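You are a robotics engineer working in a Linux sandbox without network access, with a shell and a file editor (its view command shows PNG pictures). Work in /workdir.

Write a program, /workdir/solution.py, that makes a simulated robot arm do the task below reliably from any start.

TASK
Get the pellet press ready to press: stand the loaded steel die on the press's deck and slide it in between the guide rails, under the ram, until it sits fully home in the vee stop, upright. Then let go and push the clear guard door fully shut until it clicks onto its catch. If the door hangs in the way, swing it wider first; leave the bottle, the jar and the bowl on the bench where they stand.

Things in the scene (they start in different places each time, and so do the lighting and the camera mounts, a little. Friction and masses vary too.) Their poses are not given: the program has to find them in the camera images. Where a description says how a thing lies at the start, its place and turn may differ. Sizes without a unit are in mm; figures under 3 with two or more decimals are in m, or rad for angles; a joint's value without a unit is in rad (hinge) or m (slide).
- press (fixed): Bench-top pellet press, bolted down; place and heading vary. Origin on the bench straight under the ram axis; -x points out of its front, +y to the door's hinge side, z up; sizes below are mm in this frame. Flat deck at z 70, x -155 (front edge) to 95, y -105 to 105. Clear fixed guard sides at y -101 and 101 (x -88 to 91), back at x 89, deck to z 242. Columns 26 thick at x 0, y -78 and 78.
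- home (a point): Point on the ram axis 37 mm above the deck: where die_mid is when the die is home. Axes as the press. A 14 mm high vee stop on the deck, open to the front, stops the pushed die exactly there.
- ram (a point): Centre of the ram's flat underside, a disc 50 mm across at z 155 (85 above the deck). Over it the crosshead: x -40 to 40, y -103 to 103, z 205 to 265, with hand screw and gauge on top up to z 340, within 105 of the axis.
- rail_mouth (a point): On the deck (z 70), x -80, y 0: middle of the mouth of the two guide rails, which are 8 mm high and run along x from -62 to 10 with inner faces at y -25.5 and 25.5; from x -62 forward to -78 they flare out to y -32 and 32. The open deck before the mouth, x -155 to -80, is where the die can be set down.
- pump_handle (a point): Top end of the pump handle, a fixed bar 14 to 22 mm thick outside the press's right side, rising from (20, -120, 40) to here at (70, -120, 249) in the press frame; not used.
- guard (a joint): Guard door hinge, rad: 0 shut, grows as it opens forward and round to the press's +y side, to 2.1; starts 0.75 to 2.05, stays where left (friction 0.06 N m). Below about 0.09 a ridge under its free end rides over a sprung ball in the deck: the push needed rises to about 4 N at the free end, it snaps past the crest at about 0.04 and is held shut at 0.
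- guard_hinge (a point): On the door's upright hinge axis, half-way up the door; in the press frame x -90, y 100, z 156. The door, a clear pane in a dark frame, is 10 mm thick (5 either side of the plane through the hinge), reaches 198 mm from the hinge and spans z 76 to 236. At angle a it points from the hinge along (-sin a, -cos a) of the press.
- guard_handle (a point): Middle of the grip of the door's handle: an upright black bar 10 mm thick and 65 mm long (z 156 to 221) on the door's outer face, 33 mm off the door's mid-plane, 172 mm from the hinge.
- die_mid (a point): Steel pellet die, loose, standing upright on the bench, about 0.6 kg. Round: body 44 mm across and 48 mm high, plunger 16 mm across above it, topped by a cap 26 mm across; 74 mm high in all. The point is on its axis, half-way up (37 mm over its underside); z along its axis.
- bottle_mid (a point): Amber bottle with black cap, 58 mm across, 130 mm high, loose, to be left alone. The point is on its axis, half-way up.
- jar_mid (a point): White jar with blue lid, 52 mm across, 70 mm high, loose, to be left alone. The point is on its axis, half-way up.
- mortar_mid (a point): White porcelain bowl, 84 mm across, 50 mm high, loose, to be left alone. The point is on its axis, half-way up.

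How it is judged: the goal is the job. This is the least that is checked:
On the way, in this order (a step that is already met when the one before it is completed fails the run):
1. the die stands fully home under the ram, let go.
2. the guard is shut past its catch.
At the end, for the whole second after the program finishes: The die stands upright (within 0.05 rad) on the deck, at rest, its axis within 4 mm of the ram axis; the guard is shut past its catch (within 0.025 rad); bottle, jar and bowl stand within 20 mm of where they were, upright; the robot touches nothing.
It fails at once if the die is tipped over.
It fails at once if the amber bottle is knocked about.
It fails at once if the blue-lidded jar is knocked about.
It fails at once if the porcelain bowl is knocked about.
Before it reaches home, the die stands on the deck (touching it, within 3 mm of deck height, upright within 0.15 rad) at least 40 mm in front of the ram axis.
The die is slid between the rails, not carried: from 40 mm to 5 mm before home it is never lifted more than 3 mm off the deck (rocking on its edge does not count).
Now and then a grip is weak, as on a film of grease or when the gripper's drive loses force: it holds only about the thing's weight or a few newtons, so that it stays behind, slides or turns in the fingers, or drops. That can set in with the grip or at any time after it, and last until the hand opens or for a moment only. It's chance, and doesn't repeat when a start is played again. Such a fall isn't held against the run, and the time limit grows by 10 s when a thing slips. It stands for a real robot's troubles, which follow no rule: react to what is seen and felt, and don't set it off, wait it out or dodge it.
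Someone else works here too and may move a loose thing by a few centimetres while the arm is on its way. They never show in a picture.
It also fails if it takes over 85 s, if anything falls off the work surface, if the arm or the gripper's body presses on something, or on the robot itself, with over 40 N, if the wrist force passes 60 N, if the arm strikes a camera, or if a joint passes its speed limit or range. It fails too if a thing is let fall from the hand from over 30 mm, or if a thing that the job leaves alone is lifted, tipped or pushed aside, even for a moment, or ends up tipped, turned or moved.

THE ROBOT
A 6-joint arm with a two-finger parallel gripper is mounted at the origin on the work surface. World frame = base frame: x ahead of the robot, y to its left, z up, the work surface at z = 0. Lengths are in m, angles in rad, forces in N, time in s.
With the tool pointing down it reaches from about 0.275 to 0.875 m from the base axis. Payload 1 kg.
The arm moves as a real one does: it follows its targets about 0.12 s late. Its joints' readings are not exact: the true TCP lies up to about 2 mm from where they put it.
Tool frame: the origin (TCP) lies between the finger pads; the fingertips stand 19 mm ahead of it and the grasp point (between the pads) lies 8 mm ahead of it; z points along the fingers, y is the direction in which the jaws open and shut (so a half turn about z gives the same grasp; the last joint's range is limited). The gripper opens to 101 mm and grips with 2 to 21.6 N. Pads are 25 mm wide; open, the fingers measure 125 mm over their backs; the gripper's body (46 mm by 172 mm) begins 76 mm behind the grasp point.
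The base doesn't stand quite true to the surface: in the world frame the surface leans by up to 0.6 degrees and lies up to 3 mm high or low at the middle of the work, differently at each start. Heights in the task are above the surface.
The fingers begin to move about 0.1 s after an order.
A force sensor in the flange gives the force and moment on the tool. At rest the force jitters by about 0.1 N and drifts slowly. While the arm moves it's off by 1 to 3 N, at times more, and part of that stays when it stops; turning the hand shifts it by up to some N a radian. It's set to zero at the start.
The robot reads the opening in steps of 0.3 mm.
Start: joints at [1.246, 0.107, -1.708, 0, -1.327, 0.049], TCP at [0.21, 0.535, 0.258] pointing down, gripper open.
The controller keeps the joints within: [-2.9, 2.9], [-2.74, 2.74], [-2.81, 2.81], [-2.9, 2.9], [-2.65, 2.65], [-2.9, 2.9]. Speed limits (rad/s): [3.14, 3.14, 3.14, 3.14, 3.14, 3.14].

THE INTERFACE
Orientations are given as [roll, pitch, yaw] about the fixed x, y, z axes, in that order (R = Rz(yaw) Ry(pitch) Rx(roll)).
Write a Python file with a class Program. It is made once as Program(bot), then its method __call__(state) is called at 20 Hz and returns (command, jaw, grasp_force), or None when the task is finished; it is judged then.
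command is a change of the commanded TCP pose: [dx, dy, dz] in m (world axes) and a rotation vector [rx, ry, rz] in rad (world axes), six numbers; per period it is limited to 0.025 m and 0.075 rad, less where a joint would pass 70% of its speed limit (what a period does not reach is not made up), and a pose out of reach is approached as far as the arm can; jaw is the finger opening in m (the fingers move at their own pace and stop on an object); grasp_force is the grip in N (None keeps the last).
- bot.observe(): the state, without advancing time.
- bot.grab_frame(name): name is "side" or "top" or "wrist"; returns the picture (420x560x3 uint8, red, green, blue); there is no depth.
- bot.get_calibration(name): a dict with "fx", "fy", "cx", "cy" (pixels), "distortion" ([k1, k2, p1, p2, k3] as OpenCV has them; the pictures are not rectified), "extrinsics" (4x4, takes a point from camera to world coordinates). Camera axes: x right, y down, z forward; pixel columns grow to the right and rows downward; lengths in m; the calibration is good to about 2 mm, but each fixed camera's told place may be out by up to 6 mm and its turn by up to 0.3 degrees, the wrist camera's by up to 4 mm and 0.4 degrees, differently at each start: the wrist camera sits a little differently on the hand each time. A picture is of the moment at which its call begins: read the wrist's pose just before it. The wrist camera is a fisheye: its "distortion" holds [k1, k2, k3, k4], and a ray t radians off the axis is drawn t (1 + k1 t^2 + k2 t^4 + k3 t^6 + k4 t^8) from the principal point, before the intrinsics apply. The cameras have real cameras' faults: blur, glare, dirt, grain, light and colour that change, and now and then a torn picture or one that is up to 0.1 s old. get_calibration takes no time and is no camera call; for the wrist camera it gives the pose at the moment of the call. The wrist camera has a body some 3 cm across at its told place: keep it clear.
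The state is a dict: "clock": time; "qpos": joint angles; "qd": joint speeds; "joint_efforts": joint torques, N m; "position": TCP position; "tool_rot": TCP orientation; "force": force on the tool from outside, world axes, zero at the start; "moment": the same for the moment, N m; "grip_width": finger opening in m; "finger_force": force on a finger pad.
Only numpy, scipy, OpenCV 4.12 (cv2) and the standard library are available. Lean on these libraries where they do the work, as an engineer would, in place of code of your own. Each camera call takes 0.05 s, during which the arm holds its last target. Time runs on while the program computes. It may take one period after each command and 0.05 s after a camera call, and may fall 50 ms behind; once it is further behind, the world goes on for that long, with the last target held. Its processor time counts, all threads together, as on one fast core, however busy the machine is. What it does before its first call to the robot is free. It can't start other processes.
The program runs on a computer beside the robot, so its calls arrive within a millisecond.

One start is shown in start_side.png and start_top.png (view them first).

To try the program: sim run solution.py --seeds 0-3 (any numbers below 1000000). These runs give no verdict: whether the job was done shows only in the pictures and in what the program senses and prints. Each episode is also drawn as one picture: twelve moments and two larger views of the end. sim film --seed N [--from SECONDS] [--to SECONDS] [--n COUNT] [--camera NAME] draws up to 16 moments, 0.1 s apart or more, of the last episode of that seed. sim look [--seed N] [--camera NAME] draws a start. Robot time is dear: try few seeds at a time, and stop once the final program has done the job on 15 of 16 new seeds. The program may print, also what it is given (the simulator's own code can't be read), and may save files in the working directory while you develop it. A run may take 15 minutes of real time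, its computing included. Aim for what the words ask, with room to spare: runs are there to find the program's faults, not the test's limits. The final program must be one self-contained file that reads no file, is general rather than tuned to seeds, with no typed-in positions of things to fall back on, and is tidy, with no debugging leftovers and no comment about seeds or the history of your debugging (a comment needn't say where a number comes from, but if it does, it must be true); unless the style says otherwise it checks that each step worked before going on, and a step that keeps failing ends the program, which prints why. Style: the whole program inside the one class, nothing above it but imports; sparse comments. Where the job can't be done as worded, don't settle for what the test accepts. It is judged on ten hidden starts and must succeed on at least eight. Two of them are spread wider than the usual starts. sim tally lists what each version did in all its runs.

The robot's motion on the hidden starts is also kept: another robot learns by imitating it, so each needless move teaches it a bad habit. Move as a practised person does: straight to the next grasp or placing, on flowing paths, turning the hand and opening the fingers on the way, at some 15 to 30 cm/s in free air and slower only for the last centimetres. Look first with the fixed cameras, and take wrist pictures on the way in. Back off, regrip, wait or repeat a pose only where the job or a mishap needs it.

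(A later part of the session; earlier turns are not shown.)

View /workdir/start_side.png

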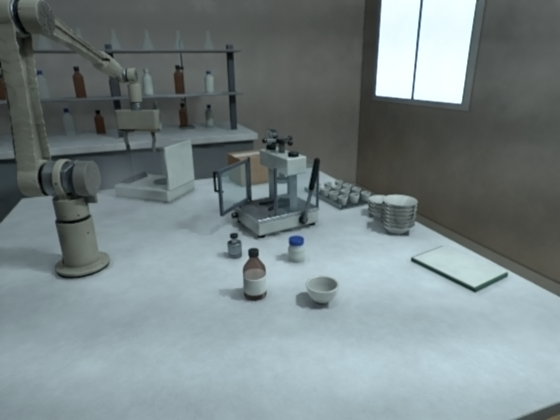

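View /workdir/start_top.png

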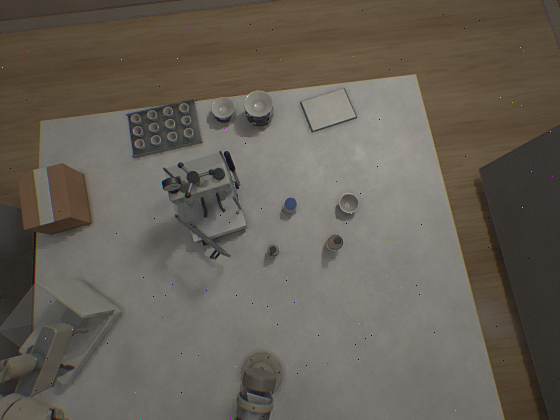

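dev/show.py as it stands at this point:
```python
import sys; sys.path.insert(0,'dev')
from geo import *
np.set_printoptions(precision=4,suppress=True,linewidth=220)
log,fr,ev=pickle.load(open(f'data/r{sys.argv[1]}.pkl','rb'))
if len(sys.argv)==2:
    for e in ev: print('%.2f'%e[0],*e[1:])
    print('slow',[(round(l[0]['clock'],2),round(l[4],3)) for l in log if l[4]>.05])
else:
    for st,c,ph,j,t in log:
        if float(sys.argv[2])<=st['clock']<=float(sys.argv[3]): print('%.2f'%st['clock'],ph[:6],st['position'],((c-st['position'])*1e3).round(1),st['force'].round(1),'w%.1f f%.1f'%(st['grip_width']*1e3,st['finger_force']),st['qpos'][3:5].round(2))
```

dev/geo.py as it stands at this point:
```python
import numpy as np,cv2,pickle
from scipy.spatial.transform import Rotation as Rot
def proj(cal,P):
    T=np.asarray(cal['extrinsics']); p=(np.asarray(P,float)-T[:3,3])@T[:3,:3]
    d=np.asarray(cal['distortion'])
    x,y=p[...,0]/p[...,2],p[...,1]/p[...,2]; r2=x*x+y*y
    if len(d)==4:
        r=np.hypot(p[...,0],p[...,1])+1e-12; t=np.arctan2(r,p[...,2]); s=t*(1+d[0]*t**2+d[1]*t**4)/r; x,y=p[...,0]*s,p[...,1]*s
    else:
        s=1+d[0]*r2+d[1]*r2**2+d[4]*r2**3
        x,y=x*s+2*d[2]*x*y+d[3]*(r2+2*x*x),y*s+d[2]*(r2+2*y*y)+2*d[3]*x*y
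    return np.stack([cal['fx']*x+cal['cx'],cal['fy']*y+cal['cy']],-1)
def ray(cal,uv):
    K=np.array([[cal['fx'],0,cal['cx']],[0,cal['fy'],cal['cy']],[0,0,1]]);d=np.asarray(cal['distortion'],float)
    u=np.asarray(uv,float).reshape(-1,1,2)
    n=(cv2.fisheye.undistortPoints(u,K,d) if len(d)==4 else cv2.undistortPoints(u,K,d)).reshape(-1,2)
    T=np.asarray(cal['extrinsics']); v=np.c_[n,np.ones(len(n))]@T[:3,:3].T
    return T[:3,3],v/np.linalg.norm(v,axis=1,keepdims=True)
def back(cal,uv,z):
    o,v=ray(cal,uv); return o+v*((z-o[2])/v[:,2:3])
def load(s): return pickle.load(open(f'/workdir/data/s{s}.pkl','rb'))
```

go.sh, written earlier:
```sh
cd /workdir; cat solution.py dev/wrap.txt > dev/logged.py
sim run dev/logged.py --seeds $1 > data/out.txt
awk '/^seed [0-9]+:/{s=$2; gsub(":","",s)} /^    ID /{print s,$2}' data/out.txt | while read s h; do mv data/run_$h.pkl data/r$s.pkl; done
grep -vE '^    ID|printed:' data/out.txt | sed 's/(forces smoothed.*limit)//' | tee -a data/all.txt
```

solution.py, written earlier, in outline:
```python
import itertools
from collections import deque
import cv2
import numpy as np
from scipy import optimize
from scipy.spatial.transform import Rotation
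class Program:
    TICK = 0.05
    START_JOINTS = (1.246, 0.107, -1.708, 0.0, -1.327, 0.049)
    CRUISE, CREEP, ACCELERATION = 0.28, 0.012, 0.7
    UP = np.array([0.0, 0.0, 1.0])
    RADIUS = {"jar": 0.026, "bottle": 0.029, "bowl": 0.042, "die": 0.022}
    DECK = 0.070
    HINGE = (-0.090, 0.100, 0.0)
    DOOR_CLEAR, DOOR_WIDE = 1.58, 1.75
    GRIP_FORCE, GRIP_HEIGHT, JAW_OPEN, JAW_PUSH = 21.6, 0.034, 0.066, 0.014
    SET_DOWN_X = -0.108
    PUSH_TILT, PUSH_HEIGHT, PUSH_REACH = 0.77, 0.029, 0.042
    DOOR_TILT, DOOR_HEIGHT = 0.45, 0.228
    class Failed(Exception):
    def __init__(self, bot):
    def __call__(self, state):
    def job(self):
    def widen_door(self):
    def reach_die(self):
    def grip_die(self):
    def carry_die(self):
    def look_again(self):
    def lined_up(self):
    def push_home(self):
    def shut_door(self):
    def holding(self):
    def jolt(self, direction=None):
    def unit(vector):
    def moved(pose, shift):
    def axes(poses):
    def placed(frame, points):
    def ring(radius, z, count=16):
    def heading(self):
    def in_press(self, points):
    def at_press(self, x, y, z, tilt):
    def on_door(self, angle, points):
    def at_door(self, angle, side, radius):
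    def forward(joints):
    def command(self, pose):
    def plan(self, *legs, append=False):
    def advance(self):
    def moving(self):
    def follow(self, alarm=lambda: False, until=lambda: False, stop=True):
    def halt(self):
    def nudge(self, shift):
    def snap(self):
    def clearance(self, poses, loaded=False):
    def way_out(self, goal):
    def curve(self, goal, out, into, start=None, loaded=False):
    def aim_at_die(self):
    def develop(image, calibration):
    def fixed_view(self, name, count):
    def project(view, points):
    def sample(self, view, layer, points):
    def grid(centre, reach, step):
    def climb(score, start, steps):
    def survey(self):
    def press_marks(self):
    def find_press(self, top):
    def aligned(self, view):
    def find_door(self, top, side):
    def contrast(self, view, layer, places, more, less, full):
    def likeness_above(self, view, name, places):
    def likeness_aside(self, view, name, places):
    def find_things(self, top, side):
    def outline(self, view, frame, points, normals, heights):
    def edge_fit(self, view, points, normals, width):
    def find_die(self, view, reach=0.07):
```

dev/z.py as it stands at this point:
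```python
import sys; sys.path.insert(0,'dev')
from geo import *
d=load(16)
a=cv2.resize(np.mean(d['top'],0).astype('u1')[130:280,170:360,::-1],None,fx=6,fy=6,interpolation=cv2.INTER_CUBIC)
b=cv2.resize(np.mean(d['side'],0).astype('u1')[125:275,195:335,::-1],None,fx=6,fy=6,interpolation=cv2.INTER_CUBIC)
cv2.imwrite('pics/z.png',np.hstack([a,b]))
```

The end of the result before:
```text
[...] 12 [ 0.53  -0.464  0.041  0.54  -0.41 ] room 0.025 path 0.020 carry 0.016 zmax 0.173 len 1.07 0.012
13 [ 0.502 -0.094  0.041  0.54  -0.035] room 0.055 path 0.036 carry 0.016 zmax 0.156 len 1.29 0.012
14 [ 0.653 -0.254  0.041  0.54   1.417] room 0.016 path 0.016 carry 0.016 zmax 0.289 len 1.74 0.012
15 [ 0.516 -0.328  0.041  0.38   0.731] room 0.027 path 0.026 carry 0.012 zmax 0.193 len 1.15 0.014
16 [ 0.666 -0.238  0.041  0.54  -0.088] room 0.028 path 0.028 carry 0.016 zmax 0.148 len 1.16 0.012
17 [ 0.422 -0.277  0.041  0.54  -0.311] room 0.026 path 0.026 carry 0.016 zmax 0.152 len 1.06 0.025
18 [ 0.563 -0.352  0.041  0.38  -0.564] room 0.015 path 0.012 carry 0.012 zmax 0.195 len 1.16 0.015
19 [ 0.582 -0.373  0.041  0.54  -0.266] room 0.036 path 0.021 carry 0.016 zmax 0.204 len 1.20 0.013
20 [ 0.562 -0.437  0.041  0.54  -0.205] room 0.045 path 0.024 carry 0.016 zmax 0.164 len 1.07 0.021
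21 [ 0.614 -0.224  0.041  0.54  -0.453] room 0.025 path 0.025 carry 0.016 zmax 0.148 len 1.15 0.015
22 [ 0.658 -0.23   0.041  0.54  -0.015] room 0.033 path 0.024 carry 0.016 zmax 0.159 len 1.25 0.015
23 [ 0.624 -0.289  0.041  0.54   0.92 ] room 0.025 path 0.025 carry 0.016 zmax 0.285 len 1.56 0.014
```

```bash
cd /workdir; bash dev/go.sh 1; python3 dev/show.py 1
```

```text
seed 1: ran (10.82 s, 0.17 s of it while the program computed)
  peaks : {'wrist_N': 7.25, 'joint_speed': 0.45}
    Stopped: lost sight of the die
seed 1 drawn, picture: /workdir/pics/film_29_1.png
1 run
0.00 5 door 1.15
0.00 5 survey [0.6757 0.1261 0.     0.4264] 1.15 {'jar': array([ 0.59 , -0.358]), 'bottle': array([ 0.49 , -0.186]), 'bowl': array([ 0.47 , -0.386]), 'die': array([ 0.618, -0.282])}
0.00 5 >widen_door
0.00 5 curve [0.33  0.268 0.194 0.123 0.109 0.066 0.042 0.033 0.022 0.03 ]
4.22 5 >reach_die
4.22 5 curve [0.027 0.07  0.088 0.082 0.072 0.057 0.039 0.052 0.052 0.024]
4.22 5 aim [ 0.6169 -0.2848  0.0414  0.38    1.1991] [0.0268]
5.97 6 die [ 0.618 -0.282  0.   ] [ 0.6181 -0.29    0.    ]
6.33 7 die [ 0.6181 -0.29    0.    ] [ 0.6176 -0.2916  0.    ]
6.67 8 die [ 0.6178 -0.2908  0.    ] [ 0.6177 -0.292   0.    ]
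7.28 8 >grip_die
7.33 10 door 1.81
7.62 10 >carry_die
7.62 10 curve [0.021 0.04  0.039 0.041 0.045 0.06  0.059 0.05  0.047 0.024]
8.12 10 halt [-0.2281 -0.3544  0.0731] [ 1.3035 -1.0206 -1.5168]
8.12 10 >look_again
9.43 11 die [ 0.6177 -0.2916  0.    ] None
slow [(0.0, 0.391)]
```

```bash
cd /workdir; python3 dev/show.py 1 7 9.5; cat > dev/fr.py <<'E'
import sys; sys.path.insert(0,'dev'); sys.path.insert(0,'.')
from geo import *
from solution import Program as P
ims=[]
for s in sys.argv[1].split(','):
  log,fr,ev=pickle.load(open(f'data/r{s}.pkl','rb'))
  for i,(n,st,cal,im) in enumerate(fr):
    if n!='wrist': continue
    if len(sys.argv)>2 and not float(sys.argv[2])<=st['clock']<=float(sys.argv[3]): continue
    im=im[...,::-1].copy()
    def dr(Q,c):
        for u,v in proj(cal,Q): cv2.circle(im,(int(round(u)),int(round(v))),1,c,-1)
    for e in ev:
        if e[1]==i and e[2]=='die' and e[4] is not None: dr(e[4]+P.ring(.013,.074),(0,0,255))
        if e[1]==i and e[2]=='rails': dr(P.placed(e[4],np.array([(x,y*k,z) for k in(1,-1) for x,y,z in[(-62,25.5,78),(-78,32,78),(-74.2,41.3,78),(-30,25.5,78),(-30,35.5,78),(38,10,84),(10.5,37.8,84),(2,29.3,84)]])/1e3),(0,255,0))
    cv2.putText(im,'%s t%.1f'%(s,st['clock']),(5,20),0,.7,(0,0,255),2);ims.append(im)
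while len(ims)%4: ims.append(ims[0]*0)
im=np.vstack([np.hstack(ims[i:i+4]) for i in range(0,len(ims),4)])
cv2.imwrite('pics/z.png',cv2.resize(im,None,fx=.85,fy=.85,interpolation=cv2.INTER_AREA))
E
python3 dev/fr.py 1
```

View /workdir/pics/z.png

```text
7.03 reach_ [ 0.6144 -0.3005  0.0591] [  1.6   4.4 -12.8] [-0.9 -1.  -1.1] w65.9 f0.0 [ 0.41 -1.17]
7.08 reach_ [ 0.6148 -0.299   0.0547] [  1.6   3.7 -10.9] [-0.7 -0.9 -0.6] w65.9 f0.0 [ 0.41 -1.16]
7.12 reach_ [ 0.6152 -0.2976  0.0508] [ 1.3  2.9 -8.5] [-0.9 -0.5 -0.6] w65.9 f0.0 [ 0.41 -1.16]
7.17 reach_ [ 0.6157 -0.2963  0.0474] [ 1.   1.9 -5.8] [-0.8 -0.7 -1.7] w65.9 f0.0 [ 0.41 -1.15]
7.22 reach_ [ 0.6159 -0.2952  0.0446] [ 0.7  0.8 -3.2] [-0.5 -1.4 -1.9] w65.9 f0.0 [ 0.41 -1.15]
7.28 grip_d [ 0.6161 -0.2944  0.0427] [ 0.6  0.  -1.3] [-0.4 -1.5 -1.9] w65.9 f0.0 [ 0.41 -1.14]
7.33 grip_d [ 0.6162 -0.2941  0.0417] [ 0.4 -0.3 -0.3] [-0.6 -1.2 -1.4] w65.9 f0.0 [ 0.41 -1.14]
7.47 grip_d [ 0.617  -0.2946  0.0422] [-0.3  0.2 -0.8] [-0.7 -1.  -0.7] w57.1 f0.0 [ 0.41 -1.14]
7.53 grip_d [ 0.6169 -0.2945  0.042 ] [-0.2  0.1 -0.6] [-0.9 -1.  -1.4] w50.5 f0.0 [ 0.41 -1.14]
7.58 grip_d [ 0.6186 -0.2954  0.042 ] [-1.9  1.1 -0.6] [ 3.7 -2.7 -4.3] w43.7 f13.3 [ 0.41 -1.14]
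7.62 carry_ [ 0.6176 -0.2949  0.0419] [-0.9  0.5 -0. ] [ 0.8 -1.  -2.4] w43.7 f21.6 [ 0.41 -1.14]
7.67 carry_ [ 0.6171 -0.2947  0.042 ] [-0.4  0.3  1.3] [-0.1 -1.6 -1.4] w43.7 f21.6 [ 0.41 -1.14]
7.72 carry_ [ 0.617  -0.2947  0.042 ] [-0.4  0.3  3.7] [ 0.2 -1.7 -2.2] w43.7 f21.6 [ 0.41 -1.14]
7.78 carry_ [ 0.617  -0.2946  0.042 ] [-0.3  0.2  7.4] [ 0.7 -1.7 -1.8] w43.7 f20.2 [ 0.41 -1.14]
7.83 carry_ [ 0.6168 -0.2945  0.0421] [-0.1  0.2 12.3] [ 1.2 -1.5 -3.1] w43.7 f19.1 [ 0.41 -1.14]
7.88 carry_ [ 0.6158 -0.2936  0.0431] [ 0.7 -0.1 17.2] [ 1.  -1.3 -4.2] w43.7 f19.0 [ 0.41 -1.15]
7.92 carry_ [ 0.6148 -0.2927  0.0458] [ 1.2  0.6 21.4] [-0.3 -1.4 -3.8] w43.7 f18.9 [ 0.41 -1.15]
7.97 carry_ [ 0.6146 -0.2926  0.0505] [ 0.5  3.4 24.2] [ 0.5 -0.7 -3.8] w43.7 f18.9 [ 0.41 -1.16]
8.03 carry_ [ 0.6147 -0.2925  0.0568] [-1.   8.  25.8] [-0.6  0.  -3.7] w43.4 f18.9 [ 0.41 -1.16]
8.07 carry_ [ 0.6149 -0.2922  0.0642] [-2.9 14.1 26.5] [-1.  -1.1 -3.3] w43.0 f18.9 [ 0.41 -1.17]
8.12 look_a [ 0.6147 -0.291   0.0731] [ 0. -0.  0.] [ 1.3 -1.  -1.5] w31.9 f0.0 [ 0.41 -1.17]
8.18 look_a [ 0.6149 -0.2884  0.0823] [-0.3 -2.6 -9.2] [ 0.1 -4.1 -3.1] w25.4 f18.9 [ 0.41 -1.17]
8.22 look_a [ 0.6153 -0.2829  0.0903] [ -0.7  -8.1 -17.2] [-4.2  1.3 -0. ] w24.4 f18.5 [ 0.41 -1.18]
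8.28 look_a [ 0.6187 -0.2836  0.0903] [ -4.1  -7.4 -17.2] [-3.   3.2  6.6] w27.7 f2.0 [ 0.42 -1.18]
8.32 look_a [ 0.6192 -0.2912  0.0809] [-4.6  0.2 -7.8] [ 1.6 -4.1 -2.1] w33.3 f0.0 [ 0.41 -1.16]
8.38 look_a [ 0.6121 -0.2916  0.0724] [2.6 0.6 0.7] [-2.5 -2.4 -2. ] w40.1 f0.0 [ 0.41 -1.16]
8.43 look_a [ 0.6096 -0.29    0.0703] [ 5.  -1.2  3.2] [-5.3 -0.5 -1.6] w46.9 f0.1 [ 0.41 -1.17]
8.47 look_a [ 0.6148 -0.2908  0.0728] [-0.4 -0.7  2. ] [ 0.8 -1.8 -2.1] w54.1 f0.0 [ 0.41 -1.16]
8.53 look_a [ 0.6162 -0.2905  0.0749] [-2.2 -1.9  2.2] [-0.1 -0.6 -0.8] w61.0 f0.0 [ 0.41 -1.16]
8.57 look_a [ 0.6152 -0.2911  0.0746] [-1.8 -2.7  6.2] [-0.5 -1.  -1.2] w64.2 f0.0 [ 0.41 -1.16]
8.62 look_a [ 0.6136 -0.2914  0.0733] [-1.  -4.3 12.6] [-0.3 -1.3 -2. ] w65.5 f0.0 [ 0.41 -1.16]
8.68 look_a [ 0.612  -0.2906  0.0738] [-0.5 -7.3 18.1] [-1.2 -0.9 -2.7] w65.9 f0.0 [ 0.41 -1.17]
8.72 look_a [ 0.6118 -0.291   0.077 ] [-1.3 -9.2 21.5] [-0.5 -0.4 -2.8] w65.9 f0.0 [ 0.41 -1.17]
8.78 look_a [ 0.6117 -0.2932  0.0826] [-2.3 -9.5 22.9] [-0.4 -0.8 -2.5] w65.9 f0.0 [ 0.41 -1.18]
8.82 look_a [ 0.6114 -0.2963  0.0896] [-3.2 -9.  22.8] [-0.5 -1.9 -1.8] w65.9 f0.0 [ 0.41 -1.19]
8.88 look_a [ 0.611  -0.2994  0.0972] [-3.9 -8.4 22.2] [-0.8 -1.5 -1.5] w65.9 f0.0 [ 0.4 -1.2]
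8.93 look_a [ 0.6102 -0.3021  0.1046] [-4.2 -8.3 21.8] [-1.4 -0.9 -2. ] w65.9 f0.0 [ 0.4  -1.21]
8.97 look_a [ 0.6091 -0.3047  0.1117] [-4.3 -8.3 21.5] [-1.2 -1.3 -1.9] w65.9 f0.0 [ 0.4  -1.22]
9.03 look_a [ 0.6079 -0.3073  0.1186] [-4.1 -8.  21.2] [-0.7 -1.7 -2. ] w65.9 f0.0 [ 0.4  -1.23]
9.07 look_a [ 0.6065 -0.3099  0.1254] [-3.7 -7.6 20.2] [-1.  -1.5 -1.8] w65.9 f0.0 [ 0.4  -1.25]
9.12 look_a [ 0.6053 -0.3124  0.1321] [-3.3 -6.8 18.1] [-1.2 -0.7 -1.2] w65.9 f0.0 [ 0.39 -1.26]
9.18 look_a [ 0.6043 -0.3148  0.1387] [-2.8 -5.5 14.8] [-0.3 -0.9 -1.4] w65.9 f0.0 [ 0.39 -1.27]
9.22 look_a [ 0.6035 -0.3171  0.1448] [-2.3 -3.9 10.7] [ 0.1 -0.9 -1.1] w65.9 f0.0 [ 0.39 -1.28]
9.28 look_a [ 0.6028 -0.3191  0.15  ] [-1.8 -2.3  6.4] [-0.9 -0.8 -1.2] w65.9 f0.0 [ 0.39 -1.29]
9.32 look_a [ 0.6023 -0.3205  0.1538] [-1.3 -0.9  2.9] [-1.  -1.1 -0.7] w65.9 f0.0 [ 0.39 -1.29]
9.38 look_a [ 0.6019 -0.3213  0.156 ] [-0.9 -0.2  0.6] [-1.1 -2.1 -1. ] w65.9 f0.0 [ 0.39 -1.3 ]
9.43 look_a [ 0.6015 -0.3214  0.1568] [-0.5 -0.  -0.1] [-0.9 -1.  -1.4] w65.9 f0.0 [ 0.39 -1.3 ]
```

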